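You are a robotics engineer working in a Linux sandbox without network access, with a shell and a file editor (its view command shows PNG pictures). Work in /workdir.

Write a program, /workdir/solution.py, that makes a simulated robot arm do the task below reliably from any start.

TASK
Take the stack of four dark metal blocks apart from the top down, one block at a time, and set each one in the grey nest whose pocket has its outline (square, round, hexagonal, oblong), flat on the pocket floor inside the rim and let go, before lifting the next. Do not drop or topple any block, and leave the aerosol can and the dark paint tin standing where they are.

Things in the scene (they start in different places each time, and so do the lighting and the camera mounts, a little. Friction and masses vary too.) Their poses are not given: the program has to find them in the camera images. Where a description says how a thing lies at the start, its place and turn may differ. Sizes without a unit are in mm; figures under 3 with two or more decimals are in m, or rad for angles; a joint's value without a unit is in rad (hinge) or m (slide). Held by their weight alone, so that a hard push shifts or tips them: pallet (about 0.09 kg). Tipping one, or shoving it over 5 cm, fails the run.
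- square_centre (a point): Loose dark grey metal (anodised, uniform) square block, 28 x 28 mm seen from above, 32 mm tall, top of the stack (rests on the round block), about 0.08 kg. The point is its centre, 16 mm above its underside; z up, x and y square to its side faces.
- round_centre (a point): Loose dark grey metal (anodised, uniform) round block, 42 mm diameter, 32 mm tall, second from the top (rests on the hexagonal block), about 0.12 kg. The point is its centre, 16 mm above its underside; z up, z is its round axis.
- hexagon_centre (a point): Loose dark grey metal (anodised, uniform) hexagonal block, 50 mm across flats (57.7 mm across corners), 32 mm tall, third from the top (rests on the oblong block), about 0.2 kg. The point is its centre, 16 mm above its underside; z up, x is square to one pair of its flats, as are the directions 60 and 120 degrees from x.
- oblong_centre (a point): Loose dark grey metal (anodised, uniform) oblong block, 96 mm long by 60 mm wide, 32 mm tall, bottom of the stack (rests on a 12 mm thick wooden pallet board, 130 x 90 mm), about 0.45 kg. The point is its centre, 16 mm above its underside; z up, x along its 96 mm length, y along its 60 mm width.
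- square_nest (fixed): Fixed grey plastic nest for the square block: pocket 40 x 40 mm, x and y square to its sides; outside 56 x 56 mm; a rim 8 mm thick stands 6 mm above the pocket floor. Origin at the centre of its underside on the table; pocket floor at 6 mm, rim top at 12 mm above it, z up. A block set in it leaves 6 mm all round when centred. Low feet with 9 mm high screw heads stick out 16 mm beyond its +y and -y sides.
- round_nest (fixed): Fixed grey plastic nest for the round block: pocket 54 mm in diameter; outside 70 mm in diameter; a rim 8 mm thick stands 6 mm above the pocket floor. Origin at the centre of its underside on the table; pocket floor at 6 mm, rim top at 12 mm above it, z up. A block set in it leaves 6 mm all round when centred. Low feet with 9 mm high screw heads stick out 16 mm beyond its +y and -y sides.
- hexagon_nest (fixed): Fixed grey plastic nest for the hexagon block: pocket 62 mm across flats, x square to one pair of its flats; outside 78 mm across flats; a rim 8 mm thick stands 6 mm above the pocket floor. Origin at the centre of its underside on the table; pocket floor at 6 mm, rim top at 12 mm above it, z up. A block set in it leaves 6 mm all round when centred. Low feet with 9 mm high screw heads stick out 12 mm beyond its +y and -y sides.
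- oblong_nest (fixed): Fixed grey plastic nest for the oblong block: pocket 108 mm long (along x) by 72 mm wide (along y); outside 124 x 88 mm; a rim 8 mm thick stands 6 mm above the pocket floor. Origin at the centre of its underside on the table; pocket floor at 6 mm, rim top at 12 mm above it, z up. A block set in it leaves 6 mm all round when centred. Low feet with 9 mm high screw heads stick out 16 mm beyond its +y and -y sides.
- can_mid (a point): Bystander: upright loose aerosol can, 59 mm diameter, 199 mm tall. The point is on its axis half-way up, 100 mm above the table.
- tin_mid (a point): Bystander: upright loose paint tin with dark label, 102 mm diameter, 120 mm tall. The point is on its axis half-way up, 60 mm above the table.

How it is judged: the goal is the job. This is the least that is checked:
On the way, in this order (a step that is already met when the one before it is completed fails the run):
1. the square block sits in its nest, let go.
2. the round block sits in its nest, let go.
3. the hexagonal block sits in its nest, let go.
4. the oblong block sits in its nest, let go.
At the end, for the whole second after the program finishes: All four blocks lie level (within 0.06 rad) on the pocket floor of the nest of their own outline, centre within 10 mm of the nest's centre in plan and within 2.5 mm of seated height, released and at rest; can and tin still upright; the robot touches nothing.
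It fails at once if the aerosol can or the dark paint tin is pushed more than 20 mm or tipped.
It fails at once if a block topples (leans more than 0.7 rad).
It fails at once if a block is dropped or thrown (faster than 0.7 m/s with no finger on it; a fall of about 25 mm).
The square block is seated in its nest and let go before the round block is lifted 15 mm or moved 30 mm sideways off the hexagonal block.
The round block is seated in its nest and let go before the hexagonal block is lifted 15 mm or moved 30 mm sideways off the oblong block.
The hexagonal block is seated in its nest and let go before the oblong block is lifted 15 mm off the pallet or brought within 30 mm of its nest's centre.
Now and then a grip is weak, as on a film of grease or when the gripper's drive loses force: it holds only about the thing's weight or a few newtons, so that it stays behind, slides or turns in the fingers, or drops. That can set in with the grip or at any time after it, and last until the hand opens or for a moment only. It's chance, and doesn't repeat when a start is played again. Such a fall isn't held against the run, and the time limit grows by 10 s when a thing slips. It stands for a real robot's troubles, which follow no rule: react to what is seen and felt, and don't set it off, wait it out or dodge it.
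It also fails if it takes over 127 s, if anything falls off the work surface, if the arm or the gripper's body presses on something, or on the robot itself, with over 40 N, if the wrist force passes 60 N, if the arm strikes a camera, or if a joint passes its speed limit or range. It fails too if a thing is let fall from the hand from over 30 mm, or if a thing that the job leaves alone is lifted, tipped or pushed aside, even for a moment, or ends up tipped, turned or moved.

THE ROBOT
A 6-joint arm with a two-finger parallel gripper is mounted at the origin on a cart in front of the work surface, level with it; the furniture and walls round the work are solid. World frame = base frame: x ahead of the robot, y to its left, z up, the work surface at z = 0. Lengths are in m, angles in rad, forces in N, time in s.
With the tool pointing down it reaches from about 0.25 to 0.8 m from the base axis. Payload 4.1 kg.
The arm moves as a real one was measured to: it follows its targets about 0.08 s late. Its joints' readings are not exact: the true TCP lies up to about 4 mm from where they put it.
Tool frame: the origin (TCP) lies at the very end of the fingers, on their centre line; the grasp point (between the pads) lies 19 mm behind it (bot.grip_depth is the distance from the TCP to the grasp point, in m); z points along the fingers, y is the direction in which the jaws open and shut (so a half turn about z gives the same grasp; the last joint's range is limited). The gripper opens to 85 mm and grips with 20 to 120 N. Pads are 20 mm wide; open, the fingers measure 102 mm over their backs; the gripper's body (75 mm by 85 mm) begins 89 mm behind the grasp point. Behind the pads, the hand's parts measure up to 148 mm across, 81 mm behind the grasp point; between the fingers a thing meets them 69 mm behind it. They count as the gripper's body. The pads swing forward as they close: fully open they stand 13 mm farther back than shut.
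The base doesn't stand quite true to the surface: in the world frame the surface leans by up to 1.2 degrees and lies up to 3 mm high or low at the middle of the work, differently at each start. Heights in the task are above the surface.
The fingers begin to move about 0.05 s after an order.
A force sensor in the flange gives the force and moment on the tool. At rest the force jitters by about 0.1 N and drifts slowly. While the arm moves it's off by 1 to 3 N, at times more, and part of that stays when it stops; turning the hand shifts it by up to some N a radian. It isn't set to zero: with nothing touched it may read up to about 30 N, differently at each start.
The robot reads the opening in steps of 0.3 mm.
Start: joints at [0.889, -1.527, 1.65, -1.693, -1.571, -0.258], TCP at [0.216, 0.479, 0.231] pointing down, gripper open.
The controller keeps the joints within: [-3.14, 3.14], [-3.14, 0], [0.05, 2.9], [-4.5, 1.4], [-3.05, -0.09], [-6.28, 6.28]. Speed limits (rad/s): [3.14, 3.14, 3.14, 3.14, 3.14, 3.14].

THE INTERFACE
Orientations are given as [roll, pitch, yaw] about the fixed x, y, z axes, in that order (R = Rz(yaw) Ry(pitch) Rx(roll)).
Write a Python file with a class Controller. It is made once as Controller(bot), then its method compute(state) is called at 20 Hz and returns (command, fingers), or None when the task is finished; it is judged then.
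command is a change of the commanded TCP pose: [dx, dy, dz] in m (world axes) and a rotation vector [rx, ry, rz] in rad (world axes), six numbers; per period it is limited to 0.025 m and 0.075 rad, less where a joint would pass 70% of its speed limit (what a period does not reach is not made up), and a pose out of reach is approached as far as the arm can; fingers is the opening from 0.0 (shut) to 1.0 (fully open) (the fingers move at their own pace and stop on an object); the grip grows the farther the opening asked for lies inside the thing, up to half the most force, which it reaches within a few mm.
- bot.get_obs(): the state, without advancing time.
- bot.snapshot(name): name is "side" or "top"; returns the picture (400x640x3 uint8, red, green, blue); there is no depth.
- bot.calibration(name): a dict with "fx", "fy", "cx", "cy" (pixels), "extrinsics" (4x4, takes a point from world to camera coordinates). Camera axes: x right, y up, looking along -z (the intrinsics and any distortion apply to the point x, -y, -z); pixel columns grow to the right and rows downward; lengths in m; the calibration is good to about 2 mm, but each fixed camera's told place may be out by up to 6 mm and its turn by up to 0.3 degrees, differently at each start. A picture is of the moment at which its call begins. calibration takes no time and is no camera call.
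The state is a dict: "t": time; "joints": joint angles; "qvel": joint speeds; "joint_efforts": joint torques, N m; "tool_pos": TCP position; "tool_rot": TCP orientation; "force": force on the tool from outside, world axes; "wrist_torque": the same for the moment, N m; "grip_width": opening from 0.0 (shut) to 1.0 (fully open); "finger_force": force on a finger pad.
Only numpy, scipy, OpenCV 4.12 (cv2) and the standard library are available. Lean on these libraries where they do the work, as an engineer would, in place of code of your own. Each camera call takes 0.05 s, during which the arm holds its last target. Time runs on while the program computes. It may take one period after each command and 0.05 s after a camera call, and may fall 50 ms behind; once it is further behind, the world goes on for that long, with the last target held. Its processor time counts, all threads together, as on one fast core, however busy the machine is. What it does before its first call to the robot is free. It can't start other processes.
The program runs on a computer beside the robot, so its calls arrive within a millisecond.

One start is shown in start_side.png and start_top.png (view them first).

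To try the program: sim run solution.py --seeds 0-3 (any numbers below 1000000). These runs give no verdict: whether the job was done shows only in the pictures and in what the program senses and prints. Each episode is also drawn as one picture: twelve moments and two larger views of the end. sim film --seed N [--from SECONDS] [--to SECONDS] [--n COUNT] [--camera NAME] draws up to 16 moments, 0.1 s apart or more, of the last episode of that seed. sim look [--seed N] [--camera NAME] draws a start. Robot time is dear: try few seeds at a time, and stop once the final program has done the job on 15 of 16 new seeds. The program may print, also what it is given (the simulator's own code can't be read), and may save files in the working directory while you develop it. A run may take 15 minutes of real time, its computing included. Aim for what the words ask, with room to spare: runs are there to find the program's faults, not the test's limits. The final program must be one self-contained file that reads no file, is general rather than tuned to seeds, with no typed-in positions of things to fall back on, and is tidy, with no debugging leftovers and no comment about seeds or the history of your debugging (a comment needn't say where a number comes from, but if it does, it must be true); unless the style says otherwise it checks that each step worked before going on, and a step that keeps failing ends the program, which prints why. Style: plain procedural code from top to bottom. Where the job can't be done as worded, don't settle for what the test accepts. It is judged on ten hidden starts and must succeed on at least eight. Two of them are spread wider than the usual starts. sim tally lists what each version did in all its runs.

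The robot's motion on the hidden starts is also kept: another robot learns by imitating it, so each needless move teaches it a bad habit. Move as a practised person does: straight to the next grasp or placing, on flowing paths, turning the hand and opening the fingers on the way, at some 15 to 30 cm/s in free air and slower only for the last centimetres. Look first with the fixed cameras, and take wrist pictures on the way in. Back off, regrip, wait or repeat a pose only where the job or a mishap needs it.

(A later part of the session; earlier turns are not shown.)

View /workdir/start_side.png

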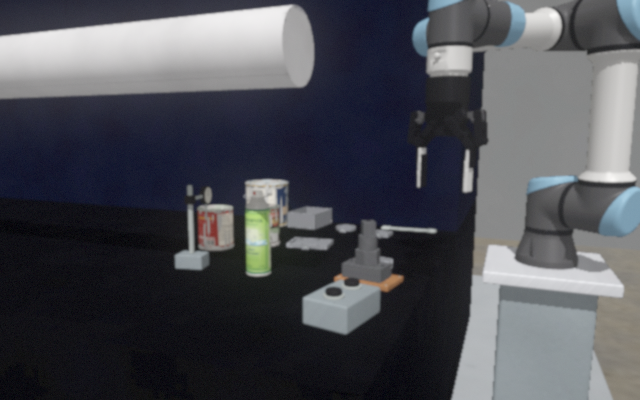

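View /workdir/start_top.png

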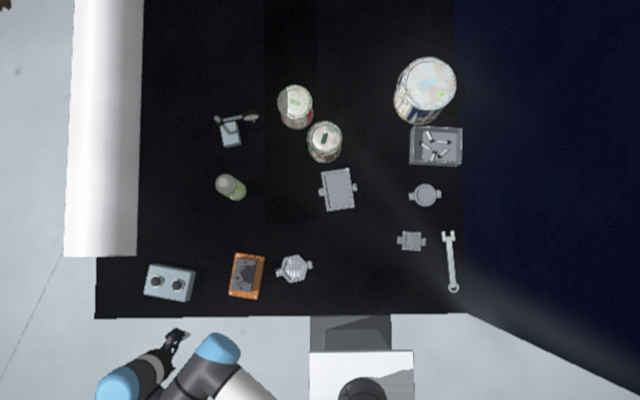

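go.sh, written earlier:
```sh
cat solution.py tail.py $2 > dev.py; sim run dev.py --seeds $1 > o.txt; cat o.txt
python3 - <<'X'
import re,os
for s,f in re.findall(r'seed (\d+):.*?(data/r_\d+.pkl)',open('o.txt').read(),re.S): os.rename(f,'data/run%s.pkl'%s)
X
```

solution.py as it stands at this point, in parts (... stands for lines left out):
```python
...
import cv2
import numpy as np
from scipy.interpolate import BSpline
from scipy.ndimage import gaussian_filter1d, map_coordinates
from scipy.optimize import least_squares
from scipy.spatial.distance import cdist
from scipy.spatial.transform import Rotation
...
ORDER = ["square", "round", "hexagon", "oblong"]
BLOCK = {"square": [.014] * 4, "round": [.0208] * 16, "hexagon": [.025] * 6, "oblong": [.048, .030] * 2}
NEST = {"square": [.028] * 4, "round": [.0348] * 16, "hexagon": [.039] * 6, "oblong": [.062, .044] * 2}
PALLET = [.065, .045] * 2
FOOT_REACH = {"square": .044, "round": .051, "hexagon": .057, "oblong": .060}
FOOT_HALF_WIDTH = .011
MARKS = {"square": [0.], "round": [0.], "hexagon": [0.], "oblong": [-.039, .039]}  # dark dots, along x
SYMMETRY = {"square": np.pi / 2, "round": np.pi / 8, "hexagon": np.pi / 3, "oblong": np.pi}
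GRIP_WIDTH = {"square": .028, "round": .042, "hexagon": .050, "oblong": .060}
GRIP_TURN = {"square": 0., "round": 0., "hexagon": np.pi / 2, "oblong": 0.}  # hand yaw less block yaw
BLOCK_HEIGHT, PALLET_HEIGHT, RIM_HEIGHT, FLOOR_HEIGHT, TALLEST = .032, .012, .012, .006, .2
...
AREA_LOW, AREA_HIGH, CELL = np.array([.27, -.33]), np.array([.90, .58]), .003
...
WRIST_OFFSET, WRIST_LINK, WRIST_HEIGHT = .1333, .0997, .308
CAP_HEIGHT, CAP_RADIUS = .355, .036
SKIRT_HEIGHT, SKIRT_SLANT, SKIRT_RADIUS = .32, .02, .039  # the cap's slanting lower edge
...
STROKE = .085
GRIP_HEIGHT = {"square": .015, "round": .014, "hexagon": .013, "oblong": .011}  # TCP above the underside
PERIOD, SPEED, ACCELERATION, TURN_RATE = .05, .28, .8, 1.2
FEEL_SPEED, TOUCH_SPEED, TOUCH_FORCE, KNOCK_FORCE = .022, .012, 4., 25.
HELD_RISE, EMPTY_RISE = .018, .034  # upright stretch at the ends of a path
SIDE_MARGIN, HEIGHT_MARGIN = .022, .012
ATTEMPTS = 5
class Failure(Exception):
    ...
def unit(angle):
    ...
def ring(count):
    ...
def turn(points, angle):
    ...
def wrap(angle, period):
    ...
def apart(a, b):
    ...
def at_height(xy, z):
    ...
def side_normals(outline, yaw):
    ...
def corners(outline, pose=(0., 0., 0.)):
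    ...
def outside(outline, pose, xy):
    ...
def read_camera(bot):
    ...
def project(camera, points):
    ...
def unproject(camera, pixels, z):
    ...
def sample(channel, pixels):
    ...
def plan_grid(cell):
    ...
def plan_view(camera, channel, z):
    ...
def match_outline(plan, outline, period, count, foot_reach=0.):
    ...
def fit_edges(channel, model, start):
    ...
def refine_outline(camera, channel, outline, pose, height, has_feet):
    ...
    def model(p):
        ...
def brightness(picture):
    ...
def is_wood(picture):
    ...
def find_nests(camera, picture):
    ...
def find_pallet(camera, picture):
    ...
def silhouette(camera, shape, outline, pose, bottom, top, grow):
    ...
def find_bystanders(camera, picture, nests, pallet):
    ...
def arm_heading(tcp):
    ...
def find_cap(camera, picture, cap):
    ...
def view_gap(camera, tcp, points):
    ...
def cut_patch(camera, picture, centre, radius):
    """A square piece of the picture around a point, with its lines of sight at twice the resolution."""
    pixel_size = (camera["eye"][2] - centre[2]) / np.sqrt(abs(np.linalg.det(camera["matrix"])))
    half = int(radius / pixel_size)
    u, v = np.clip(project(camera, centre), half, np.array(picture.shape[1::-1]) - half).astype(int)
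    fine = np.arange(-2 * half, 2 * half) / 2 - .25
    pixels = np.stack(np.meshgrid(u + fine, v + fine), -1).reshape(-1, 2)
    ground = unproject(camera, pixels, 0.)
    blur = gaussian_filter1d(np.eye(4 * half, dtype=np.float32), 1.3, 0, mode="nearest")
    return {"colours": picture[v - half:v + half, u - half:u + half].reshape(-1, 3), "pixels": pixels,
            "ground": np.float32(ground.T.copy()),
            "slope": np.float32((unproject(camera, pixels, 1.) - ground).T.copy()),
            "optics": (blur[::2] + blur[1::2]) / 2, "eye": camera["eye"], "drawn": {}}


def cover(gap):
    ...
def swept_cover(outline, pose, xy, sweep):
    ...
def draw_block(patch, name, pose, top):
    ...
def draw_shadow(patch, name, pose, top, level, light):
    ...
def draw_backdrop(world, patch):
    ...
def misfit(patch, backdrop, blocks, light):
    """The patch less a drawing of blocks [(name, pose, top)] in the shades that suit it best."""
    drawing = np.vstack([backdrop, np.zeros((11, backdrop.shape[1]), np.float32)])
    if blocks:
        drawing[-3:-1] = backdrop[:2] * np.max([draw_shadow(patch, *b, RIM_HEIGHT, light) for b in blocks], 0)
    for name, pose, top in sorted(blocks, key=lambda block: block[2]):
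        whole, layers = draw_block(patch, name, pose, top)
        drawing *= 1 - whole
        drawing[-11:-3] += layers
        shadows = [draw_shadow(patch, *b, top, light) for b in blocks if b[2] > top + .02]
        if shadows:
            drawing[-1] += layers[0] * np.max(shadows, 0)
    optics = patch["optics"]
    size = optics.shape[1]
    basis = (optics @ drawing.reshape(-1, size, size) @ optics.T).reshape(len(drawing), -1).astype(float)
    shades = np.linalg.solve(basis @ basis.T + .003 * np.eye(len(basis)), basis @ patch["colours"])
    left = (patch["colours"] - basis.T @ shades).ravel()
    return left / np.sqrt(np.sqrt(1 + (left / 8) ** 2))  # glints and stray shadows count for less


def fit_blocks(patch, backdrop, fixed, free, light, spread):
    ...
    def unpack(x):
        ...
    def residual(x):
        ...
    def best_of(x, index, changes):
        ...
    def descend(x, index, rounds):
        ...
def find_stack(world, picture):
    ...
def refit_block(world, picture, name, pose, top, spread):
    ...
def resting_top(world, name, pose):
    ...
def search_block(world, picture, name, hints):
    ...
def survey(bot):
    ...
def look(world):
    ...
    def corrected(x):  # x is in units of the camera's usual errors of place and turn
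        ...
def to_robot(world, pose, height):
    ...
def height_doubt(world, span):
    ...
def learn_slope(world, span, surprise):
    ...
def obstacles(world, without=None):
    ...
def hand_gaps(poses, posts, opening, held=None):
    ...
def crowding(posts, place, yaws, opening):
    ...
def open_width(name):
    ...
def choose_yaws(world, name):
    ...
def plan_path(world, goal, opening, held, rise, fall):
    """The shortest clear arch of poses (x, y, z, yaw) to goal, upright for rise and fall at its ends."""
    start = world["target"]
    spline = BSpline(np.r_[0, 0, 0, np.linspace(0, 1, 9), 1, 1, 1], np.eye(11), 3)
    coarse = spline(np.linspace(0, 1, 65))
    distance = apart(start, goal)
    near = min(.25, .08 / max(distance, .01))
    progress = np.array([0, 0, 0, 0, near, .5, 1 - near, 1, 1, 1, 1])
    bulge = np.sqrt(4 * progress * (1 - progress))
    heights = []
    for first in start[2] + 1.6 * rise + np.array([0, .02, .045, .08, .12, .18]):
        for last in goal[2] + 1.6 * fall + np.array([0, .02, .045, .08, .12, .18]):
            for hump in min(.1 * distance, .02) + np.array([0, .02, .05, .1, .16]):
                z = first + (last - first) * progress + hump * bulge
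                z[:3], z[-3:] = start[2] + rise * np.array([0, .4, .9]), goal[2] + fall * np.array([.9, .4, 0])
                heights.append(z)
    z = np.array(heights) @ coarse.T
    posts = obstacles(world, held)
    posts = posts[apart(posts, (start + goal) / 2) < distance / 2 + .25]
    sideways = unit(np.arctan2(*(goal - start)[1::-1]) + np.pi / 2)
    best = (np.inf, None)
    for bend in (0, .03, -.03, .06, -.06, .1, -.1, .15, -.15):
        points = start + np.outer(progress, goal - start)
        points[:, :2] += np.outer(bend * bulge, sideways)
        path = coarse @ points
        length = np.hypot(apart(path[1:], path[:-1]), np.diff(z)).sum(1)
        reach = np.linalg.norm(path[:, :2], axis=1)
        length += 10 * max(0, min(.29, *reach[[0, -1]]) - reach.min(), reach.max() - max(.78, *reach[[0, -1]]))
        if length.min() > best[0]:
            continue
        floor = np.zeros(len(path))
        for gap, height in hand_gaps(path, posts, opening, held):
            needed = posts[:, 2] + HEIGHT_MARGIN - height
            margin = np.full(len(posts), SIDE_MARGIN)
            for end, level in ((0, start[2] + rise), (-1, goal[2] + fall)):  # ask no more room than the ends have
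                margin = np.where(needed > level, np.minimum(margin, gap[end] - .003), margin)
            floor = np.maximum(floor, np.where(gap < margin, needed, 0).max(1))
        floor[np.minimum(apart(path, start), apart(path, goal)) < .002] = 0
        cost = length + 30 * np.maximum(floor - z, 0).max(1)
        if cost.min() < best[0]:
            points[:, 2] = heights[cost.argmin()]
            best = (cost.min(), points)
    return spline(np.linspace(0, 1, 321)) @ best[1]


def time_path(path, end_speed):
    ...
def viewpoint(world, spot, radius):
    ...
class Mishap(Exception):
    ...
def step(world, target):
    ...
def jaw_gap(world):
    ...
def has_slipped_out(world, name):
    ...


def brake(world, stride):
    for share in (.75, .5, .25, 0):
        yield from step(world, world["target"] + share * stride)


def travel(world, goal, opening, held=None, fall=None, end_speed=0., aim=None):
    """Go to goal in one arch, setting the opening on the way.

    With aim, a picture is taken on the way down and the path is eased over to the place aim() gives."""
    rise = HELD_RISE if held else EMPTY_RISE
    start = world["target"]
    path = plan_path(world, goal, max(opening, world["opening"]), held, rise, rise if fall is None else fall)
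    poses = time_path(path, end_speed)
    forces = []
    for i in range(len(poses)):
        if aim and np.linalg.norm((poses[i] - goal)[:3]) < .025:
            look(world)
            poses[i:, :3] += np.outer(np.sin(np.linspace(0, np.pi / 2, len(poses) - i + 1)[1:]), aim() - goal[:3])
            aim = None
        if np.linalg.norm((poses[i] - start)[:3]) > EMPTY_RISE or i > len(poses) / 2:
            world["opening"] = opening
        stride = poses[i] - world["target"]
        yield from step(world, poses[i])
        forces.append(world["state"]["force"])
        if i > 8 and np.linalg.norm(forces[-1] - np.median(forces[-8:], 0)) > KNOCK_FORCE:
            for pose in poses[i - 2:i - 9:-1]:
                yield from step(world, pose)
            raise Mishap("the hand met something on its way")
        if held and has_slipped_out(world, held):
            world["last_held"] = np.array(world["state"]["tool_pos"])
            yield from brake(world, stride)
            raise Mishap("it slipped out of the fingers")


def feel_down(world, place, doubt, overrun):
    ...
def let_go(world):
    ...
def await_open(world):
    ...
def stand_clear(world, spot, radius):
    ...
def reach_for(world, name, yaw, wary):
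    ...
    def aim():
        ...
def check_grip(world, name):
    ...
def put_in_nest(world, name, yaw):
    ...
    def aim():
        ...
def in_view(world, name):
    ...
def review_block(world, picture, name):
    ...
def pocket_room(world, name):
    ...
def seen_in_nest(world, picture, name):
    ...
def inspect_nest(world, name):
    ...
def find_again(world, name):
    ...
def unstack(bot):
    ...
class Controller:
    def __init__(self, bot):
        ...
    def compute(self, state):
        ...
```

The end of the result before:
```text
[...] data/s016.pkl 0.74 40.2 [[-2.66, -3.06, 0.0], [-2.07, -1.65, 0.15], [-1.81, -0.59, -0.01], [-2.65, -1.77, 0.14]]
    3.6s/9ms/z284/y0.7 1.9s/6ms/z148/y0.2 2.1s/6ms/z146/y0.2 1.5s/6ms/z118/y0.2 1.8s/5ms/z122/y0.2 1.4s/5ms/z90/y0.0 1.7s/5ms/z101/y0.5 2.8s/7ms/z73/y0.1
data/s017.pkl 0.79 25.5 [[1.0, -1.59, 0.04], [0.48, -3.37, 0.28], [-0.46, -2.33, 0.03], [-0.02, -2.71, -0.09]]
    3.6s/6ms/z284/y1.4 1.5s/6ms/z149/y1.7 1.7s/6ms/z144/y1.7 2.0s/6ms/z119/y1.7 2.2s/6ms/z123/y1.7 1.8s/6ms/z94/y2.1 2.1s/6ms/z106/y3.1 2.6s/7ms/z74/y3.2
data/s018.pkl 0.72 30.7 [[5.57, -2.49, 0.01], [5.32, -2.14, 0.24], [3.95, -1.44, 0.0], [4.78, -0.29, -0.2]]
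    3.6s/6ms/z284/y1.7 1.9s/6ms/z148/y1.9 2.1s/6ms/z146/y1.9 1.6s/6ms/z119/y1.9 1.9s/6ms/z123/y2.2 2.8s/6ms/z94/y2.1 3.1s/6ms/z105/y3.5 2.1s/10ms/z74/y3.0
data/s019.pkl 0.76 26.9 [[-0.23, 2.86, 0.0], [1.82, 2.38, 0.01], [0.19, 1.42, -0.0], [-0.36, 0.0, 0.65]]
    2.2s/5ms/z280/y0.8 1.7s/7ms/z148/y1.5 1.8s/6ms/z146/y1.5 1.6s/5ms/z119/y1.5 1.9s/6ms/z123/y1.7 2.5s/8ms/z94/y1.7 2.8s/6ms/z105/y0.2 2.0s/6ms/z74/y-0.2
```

```bash
cd /workdir; cat > ed.py <<'E'
s=open('solution.py').read()
def cut(a,b,new):
    global s
    i=s.index(a);j=s.index(b,i) if b else len(s);s=s[:i]+new+s[j:];open('solution.py','w').write(s)
def rep(a,b):
    global s
    assert s.count(a)==1,(s.count(a),a);s=s.replace(a,b);open('solution.py','w').write(s)
E
python3 - <<'E'
from ed import *
rep('''    return {"colours": picture[v - half:v + half, u - half:u + half].reshape(-1, 3), "pixels": pixels,''','''    piece = picture[v - half:v + half, u - half:u + half]
    weights = np.where(is_wood(piece), .2, 1.).ravel()  # the bright pallet must not drown the faint blocks
    return {"colours": piece.reshape(-1, 3) * weights[:, None], "weights": weights, "pixels": pixels,''')
rep(".reshape(len(drawing), -1).astype(float)",'.reshape(len(drawing), -1) * patch["weights"]')
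rep('''    rise = HELD_RISE if held else EMPTY_RISE
    start = world["target"]
    path = plan_path(world, goal, max(opening, world["opening"]), held, rise, rise if fall is None else fall)
''','''    start, posts = world["target"], obstacles(world)
    headroom = start[2] - posts[apart(posts, start) < .05, 2].max(initial=0)
    rise = HELD_RISE if held else np.clip(EMPTY_RISE - headroom, 0, EMPTY_RISE)
    path = plan_path(world, goal, max(opening, world["opening"]), held, rise, fall)
''')
rep("held=None, fall=None,","held=None, fall=EMPTY_RISE,")
rep("for hump in min(.1 * distance, .02) +","for hump in min(.1 * distance, .02, rise) +")
E
python3 t3.py | grep data
```

View /workdir/z2.png

```text
data/s000.pkl 1.38 15.0 [[1.61, 1.04, -0.0], [3.27, 2.61, 0.06], [3.71, 1.52, -0.01], [5.12, 1.84, 0.43]]
data/s001.pkl 1.02 21.0 [[-0.97, 3.88, 0.03], [0.49, 2.95, 0.36], [2.11, 0.91, 0.03], [0.79, 1.12, 0.5]]
data/s002.pkl 0.70 10.8 [[5.21, -0.2, 0.04], [5.14, -0.33, -0.24], [6.02, 1.57, 0.05], [5.48, 0.9, 0.46]]
data/s003.pkl 0.75 14.8 [[-2.91, -0.89, 0.01], [-2.36, 1.13, 0.14], [-4.2, -0.38, 0.01], [-4.59, -2.13, 0.0]]
data/s004.pkl 1.24 18.4 [[-3.04, -1.08, 0.0], [-1.18, -0.85, -0.0], [-0.19, 1.99, -0.0], [0.65, -0.39, 0.12]]
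data/s005.pkl 1.35 17.6 [[4.55, -3.66, 0.04], [2.12, -3.51, -0.24], [2.11, -6.4, 0.03], [1.73, -6.66, 0.66]]
data/s006.pkl 1.17 12.7 [[-3.05, -0.53, 0.01], [-5.18, 0.14, -0.03], [-3.78, -0.18, 0.0], [-2.81, -0.91, 0.45]]
data/s007.pkl 0.84 12.2 [[4.34, -2.92, 0.01], [2.42, -2.04, 0.02], [2.81, -4.19, 0.01], [1.47, -5.09, 0.59]]
data/s008.pkl 1.02 19.6 [[-1.5, -4.42, 0.0], [-1.62, -3.59, 0.07], [-2.83, -5.46, -0.01], [-1.7, -4.95, -0.38]]
data/s009.pkl 1.24 13.0 [[1.17, 7.21, 0.04], [2.73, 8.46, -0.2], [5.37, 8.94, 0.04], [4.82, 9.37, 0.7]]
data/s010.pkl 1.24 10.4 [[-2.51, 3.89, -0.01], [-2.35, 3.83, 0.11], [-3.35, 2.54, -0.02], [-1.97, 0.06, 0.35]]
data/s011.pkl 1.43 15.0 [[0.24, -2.03, -0.01], [0.64, -0.29, -0.04], [0.68, -2.25, -0.02], [-0.81, -0.29, 0.07]]
data/s012.pkl 1.12 16.4 [[-3.6, 5.83, 0.05], [-5.07, 5.46, 0.15], [-2.59, 3.72, 0.03], [-6.25, 2.15, 0.36]]
data/s013.pkl 1.21 16.1 [[5.28, -1.24, 0.05], [4.62, 0.57, -0.17], [3.7, 1.48, 0.05], [3.68, -1.41, -0.08]]
data/s014.pkl 1.29 28.7 [[2.72, 0.54, -0.03], [2.07, 3.37, -0.22], [2.26, 2.01, -0.03], [1.24, 4.34, -0.74]]
data/s015.pkl 0.95 17.4 [[-0.87, 4.23, 0.04], [-1.07, 3.28, 0.2], [-2.06, 2.86, 0.03], [-4.49, 2.14, -0.22]]
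data/s016.pkl 0.79 15.9 [[-2.84, -2.61, -0.0], [-2.17, -1.45, 0.14], [-1.91, -0.35, -0.01], [-2.68, -1.48, 0.14]]
data/s017.pkl 0.80 15.1 [[1.03, -1.27, 0.04], [0.45, -3.25, 0.28], [-0.51, -2.2, 0.03], [-0.07, -2.64, -0.09]]
data/s018.pkl 0.73 13.6 [[5.01, -2.5, 0.01], [5.39, -1.96, 0.24], [4.06, -1.25, 0.0], [4.74, -0.23, -0.2]]
data/s019.pkl 0.75 14.4 [[-0.33, 3.14, 0.01], [1.01, 2.6, 0.01], [-0.93, 1.34, -0.0], [-0.66, -0.0, 0.64]]
```

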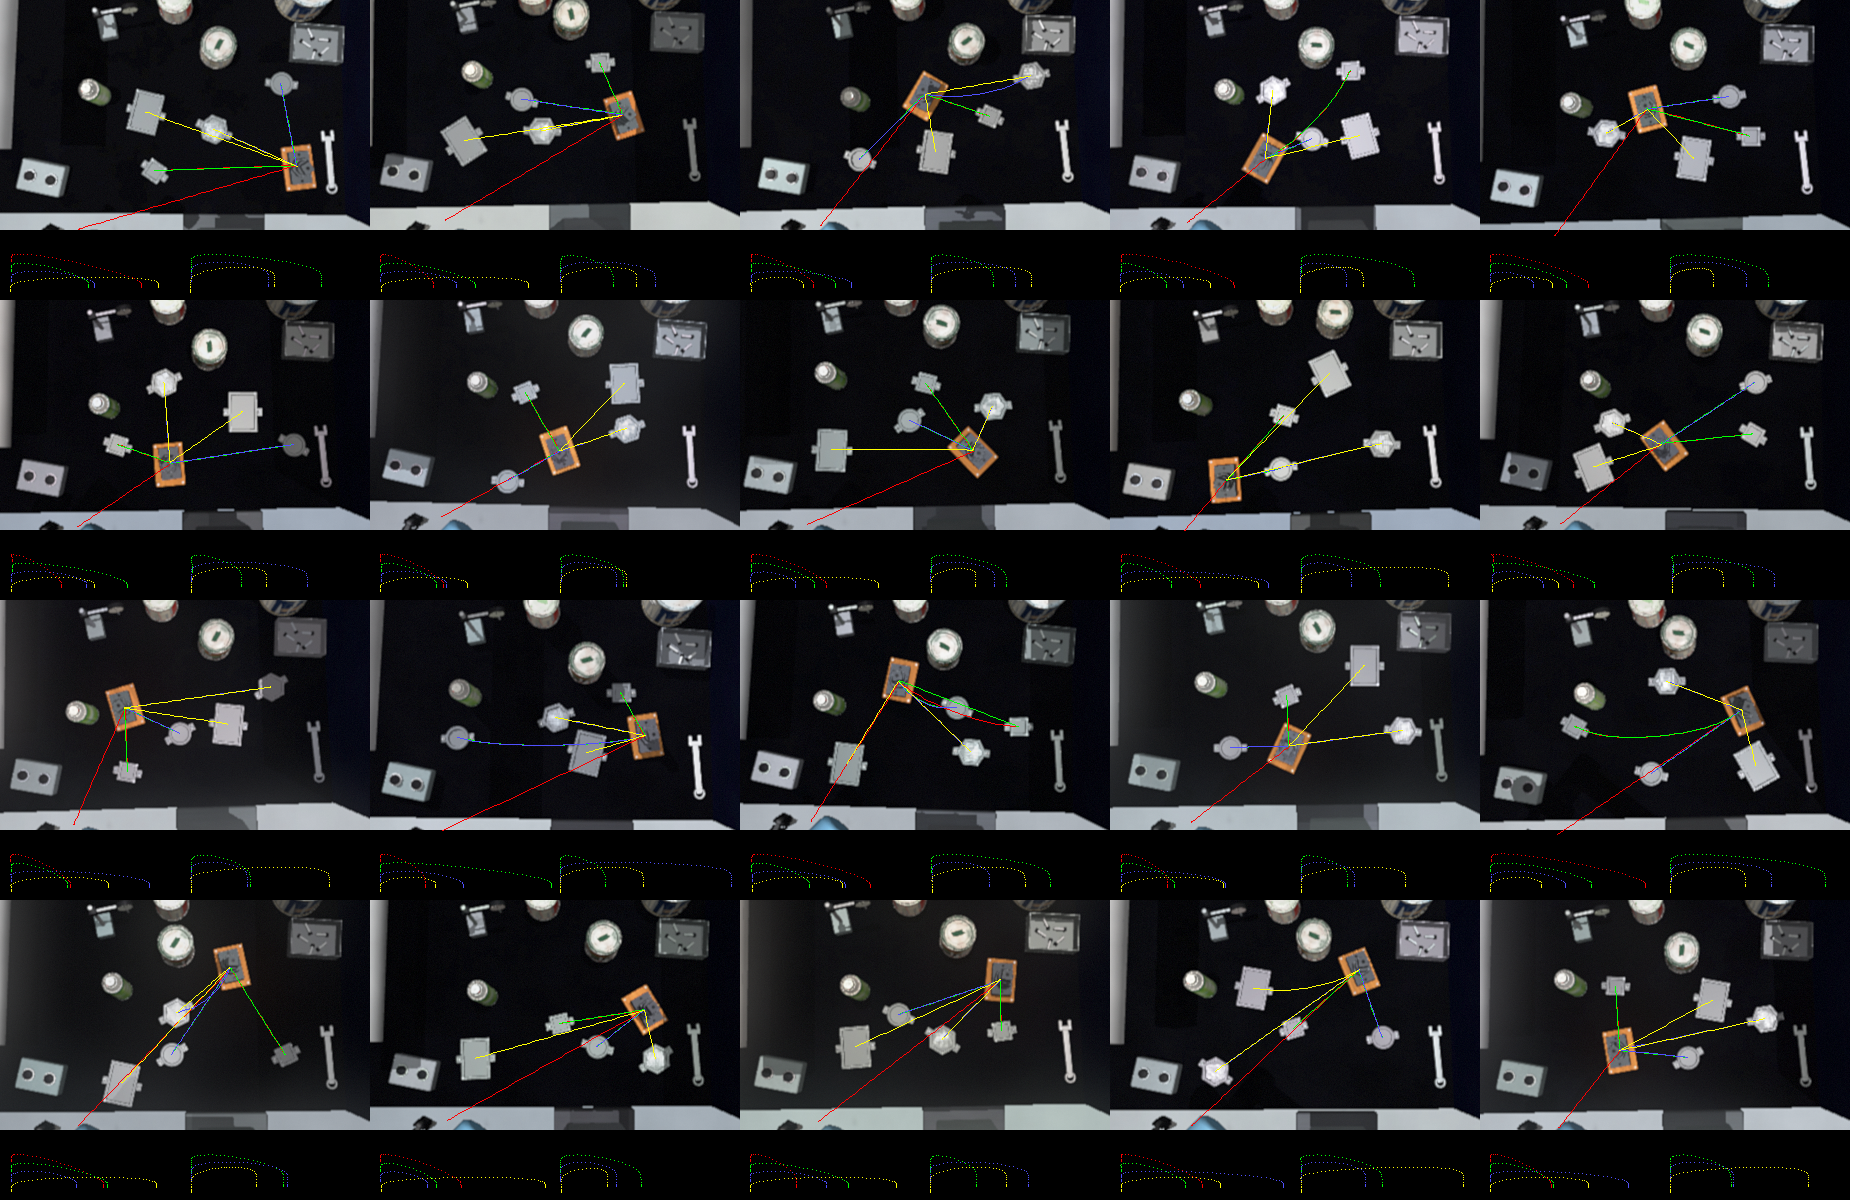

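```bash
cd /workdir; time bash go.sh 0-2
```

```text
seed 0: ran (30.67 s, 1.12 s of it while the program computed)
  peaks (forces smoothed over 0.04 s; joint_speed as a share of its limit): {'wrist_N': 21.76, 'joint_speed': 0.27}
  printed:
      [0.00] survey 1122ms 15.0 [0.0883 0.3469]
    data/r_1799187813553214735.pkl
      [3.86] find_cap 12ms [ 0.4097 -0.1851  0.5137] [-0.53 -0.72]
      [4.31] find_cap 16ms [ 0.4085 -0.187   0.4787] [-0.04  0.05]
      [7.01] find_cap 8ms [0.3911 0.25   0.401 ] [-0.67 -0.2 ]
      [8.11] learn_slope 0ms surprise 5.0 [-0.0004  0.0111] width 24.1 yaw 0.97
      [8.11] refit_block 66ms round [ 0.4085 -0.1862  0.1093] 0.108 [0.2 0.2] 0.0 15.9 50.9
      [9.36] find_cap 8ms [0.3551 0.3343 0.4553] [-0.01 -0.3 ]
      [9.36] refit_block 55ms square [ 0.3925  0.251  -0.5984] 0.038 [ 9.3 -6.1] 0.01 123.2 177.6
    square: seen 11.1 mm from its nest's centre, -5.2 mm clear of the rim
    square: it is not inside the rim at 9.4 s
      [10.31] find_cap 12ms [0.3004 0.3586 0.5036] [0.45 0.13]
      [10.31] refit_block 68ms square [0.4018 0.2449 0.9796] 0.041 [-9.8  1.9] 0.02 41.3 128.3
      [10.31] refit_block 40ms square [0.392  0.2468 1.0041] 0.041 [0. 0.] 0.0 36.9 176.9
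      [10.31] refit_block 64ms square [ 0.393  0.246 -0.561] 0.041 [-1.1  1.2] 0.01 42.6 133.4
      [10.31] refit_block 40ms square [ 0.3919  0.2472 -0.5476] 0.041 [0. 0.] 0.0 37.2 176.9
    square: it has come to lie in its pocket
      [13.29] find_cap 8ms [ 0.4068 -0.1883  0.4431] [0.02 0.18]
      [15.29] find_cap 8ms [ 0.6607 -0.1422  0.395 ] [ 0.03 -0.01]
      [16.54] learn_slope 0ms surprise 0.7 [0.0019 0.0112] width 37.8 yaw 0.58
      [18.69] find_cap 12ms [ 0.4064 -0.1875  0.4099] [-0.04  0.15]
      [18.69] refit_block 76ms round [ 0.6623 -0.1403 -0.0083] 0.038 [-0.  -0.5] 0.0 27.3 162.3
    round: seen 0.5 mm from its nest's centre, 5.5 mm clear of the rim
      [20.79] find_cap 8ms [0.5179 0.0671 0.3931] [ 0.14 -0.33]
      [21.74] learn_slope 0ms surprise 0.6 [0.0025 0.0116] width 46.3 yaw 1.19
      [24.04] find_cap 16ms [ 0.4045 -0.1892  0.3757] [-0.09  0.24]
      [24.04] refit_block 84ms hexagon [ 0.5199  0.0689 -0.3791] 0.038 [-1.1 -2.2] 0.02 64.3 223.3
    hexagon: seen 2.5 mm from its nest's centre, 3.5 mm clear of the rim
      [26.89] find_cap 8ms [0.5698 0.2771 0.3935] [-0.08 -0.3 ]
      [27.84] learn_slope 0ms surprise 0.5 [0.0028 0.0121] width 56.2 yaw -0.24
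      [29.19] find_cap 12ms [0.4791 0.3672 0.4554] [-0.07 -0.31]
      [29.19] refit_block 203ms oblong [ 0.5725  0.2797 -0.2399] 0.038 [-1.6 -3. ] -0.01 57.9 113.5
    oblong: seen 3.4 mm from its nest's centre, 2.1 mm clear of the rim
    All four blocks are in their nests.
seed 1: ran (26.52 s, 0.82 s of it while the program computed)
  peaks (forces smoothed over 0.04 s; joint_speed as a share of its limit): {'wrist_N': 19.24, 'joint_speed': 0.4}
  printed:
      [0.00] survey 1487ms 21.0 [-0.1461  0.1891]
    data/r_1799187813945126688.pkl
      [3.52] find_cap 16ms [ 0.5251 -0.068   0.5132] [-3.45  2.32]
      [3.97] find_cap 12ms [ 0.5304 -0.0763  0.4786] [-0.11 -0.  ]
      [5.82] find_cap 7ms [ 0.6942 -0.0095  0.3967] [ 0.01 -0.15]
      [7.17] learn_slope 0ms surprise -2.3 [-0.0099 -0.0041] width 24.1 yaw 0.04
      [9.07] find_cap 12ms [ 0.5316 -0.0767  0.4468] [-0.01  0.18]
      [9.07] refit_block 62ms square [ 0.6887 -0.0013  0.0436] 0.038 [-1.9  0.2] -0.04 37.1 163.9
    square: seen 1.9 mm from its nest's centre, 3.6 mm clear of the rim
      [11.27] find_cap 8ms [0.5849 0.2346 0.397 ] [0.2  0.13]
      [12.52] learn_slope 0ms surprise 1.1 [-0.011  -0.0005] width 37.5 yaw 0.04
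      [12.52] refit_block 94ms hexagon [ 0.5252 -0.0668  1.7165] 0.076 [-0.5  0.6] -0.05 53.6 87.7
      [14.87] find_cap 12ms [ 0.5303 -0.0747  0.4129] [0.06 0.19]
      [14.87] refit_block 56ms round [ 0.5798  0.2427 -0.3606] 0.038 [-0.3 -0.4] 0.0 30.6 171.2
    round: seen 0.5 mm from its nest's centre, 5.5 mm clear of the rim
      [16.87] find_cap 12ms [0.4874 0.1738 0.3939] [-0.27  0.37]
      [17.82] learn_slope 0ms surprise 1.0 [-0.0128  0.0011] width 46.8 yaw 0.48
      [17.82] refit_block 100ms oblong [ 0.5237 -0.0658  0.3225] 0.044 [0. 0.] 0.0 18.4 44.7
      [19.92] find_cap 12ms [ 0.5294 -0.0738  0.3787] [0.14 0.08]
      [19.92] refit_block 84ms hexagon [ 0.4821  0.1817 -0.0456] 0.038 [-0.8 -0.5] -0.01 57.5 177.7
    hexagon: seen 0.9 mm from its nest's centre, 5.0 mm clear of the rim
      [22.72] find_cap 12ms [0.4619 0.4122 0.3926] [0.38 0.23]
      [23.72] learn_slope 0ms surprise 0.6 [-0.0134  0.0017] width 56.2 yaw 0.55
      [25.07] find_cap 16ms [0.3343 0.4127 0.4554] [0.52 0.41]
      [25.07] refit_block 195ms oblong [0.456  0.4206 0.5546] 0.038 [ 0.1 -0.6] -0.0 22.8 107.8
    oblong: seen 0.6 mm from its nest's centre, 5.2 mm clear of the rim
    All four blocks are in their nests.
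seed 2: ran (26.16 s, 1.21 s of it while the program computed)
  peaks (forces smoothed over 0.04 s; joint_speed as a share of its limit): {'wrist_N': 16.71, 'joint_speed': 0.42}
  printed:
      [0.00] survey 1539ms 10.8 [-0.0521 -0.5264]
    data/r_1799187814028847294.pkl
      [3.42] find_cap 8ms [0.6129 0.1467 0.5132] [-1.47 -1.91]
      [3.88] find_cap 12ms [0.6091 0.1431 0.4787] [ 0.01 -0.04]
      [5.78] find_cap 8ms [ 0.5335 -0.0574  0.3976] [0.46 0.29]
      [7.03] learn_slope 0ms surprise -0.3 [0.0004 0.001 ] width 23.5 yaw 1.15
      [7.03] refit_block 64ms round [ 0.614   0.1468 -0.5142] 0.108 [-0.1  0.4] 0.0 14.0 62.6
      [9.03] find_cap 8ms [0.6098 0.1443 0.4457] [-0.05 -0.04]
      [11.12] find_cap 16ms [0.4122 0.3518 0.3978] [0.26 0.63]
      [12.22] learn_slope 0ms surprise 2.5 [-0.0076  0.0046] width 37.5 yaw 1.15
      [12.22] refit_block 84ms hexagon [0.6132 0.145  0.2407] 0.076 [0.2 0.3] 0.03 38.5 84.0
      [14.47] find_cap 8ms [0.6096 0.142  0.4123] [-0.09 -0.09]
      [14.47] refit_block 36ms round [ 0.4161  0.3554 -0.4204] 0.038 [0.8 0.2] 0.0 39.6 248.1
    round: seen 0.8 mm from its nest's centre, 5.2 mm clear of the rim
      [16.77] find_cap 20ms [ 0.6571 -0.1928  0.3911] [0.22 0.45]
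      [17.98] learn_slope 0ms surprise -1.6 [-0.0068  0.0075] width 46.3 yaw 0.68
      [17.98] refit_block 207ms oblong [ 0.6132  0.1451 -0.5188] 0.044 [-0.3  0.1] 0.0 11.9 40.3
      [20.48] find_cap 8ms [0.6094 0.1424 0.3785] [-0.25 -0.18]
      [20.48] refit_block 48ms hexagon [ 0.6614 -0.1902  0.1579] 0.038 [-0.6  3. ] 0.07 54.0 202.8
    hexagon: seen 3.1 mm from its nest's centre, 2.3 mm clear of the rim
      [22.23] find_cap 16ms [0.4298 0.1145 0.392 ] [-0.33  0.73]
      [23.33] learn_slope 0ms surprise -0.9 [-0.0047  0.008 ] width 55.9 yaw -0.17
      [24.68] find_cap 16ms [0.3814 0.2323 0.4553] [0.41 0.4 ]
      [24.68] refit_block 216ms oblong [ 0.4329  0.1173 -0.1727] 0.038 [-4.7 -2.6] -0.01 102.6 134.1
    oblong: seen 5.4 mm from its nest's centre, 1.5 mm clear of the rim
    All four blocks are in their nests.
seed 0 drawn, picture: /workdir/pics/film_24_0.png
seed 1 drawn, picture: /workdir/pics/film_24_1.png
seed 2 drawn, picture: /workdir/pics/film_24_2.png
3 run

real	0m58.517s
user	0m0.074s
sys	0m0.023s
```

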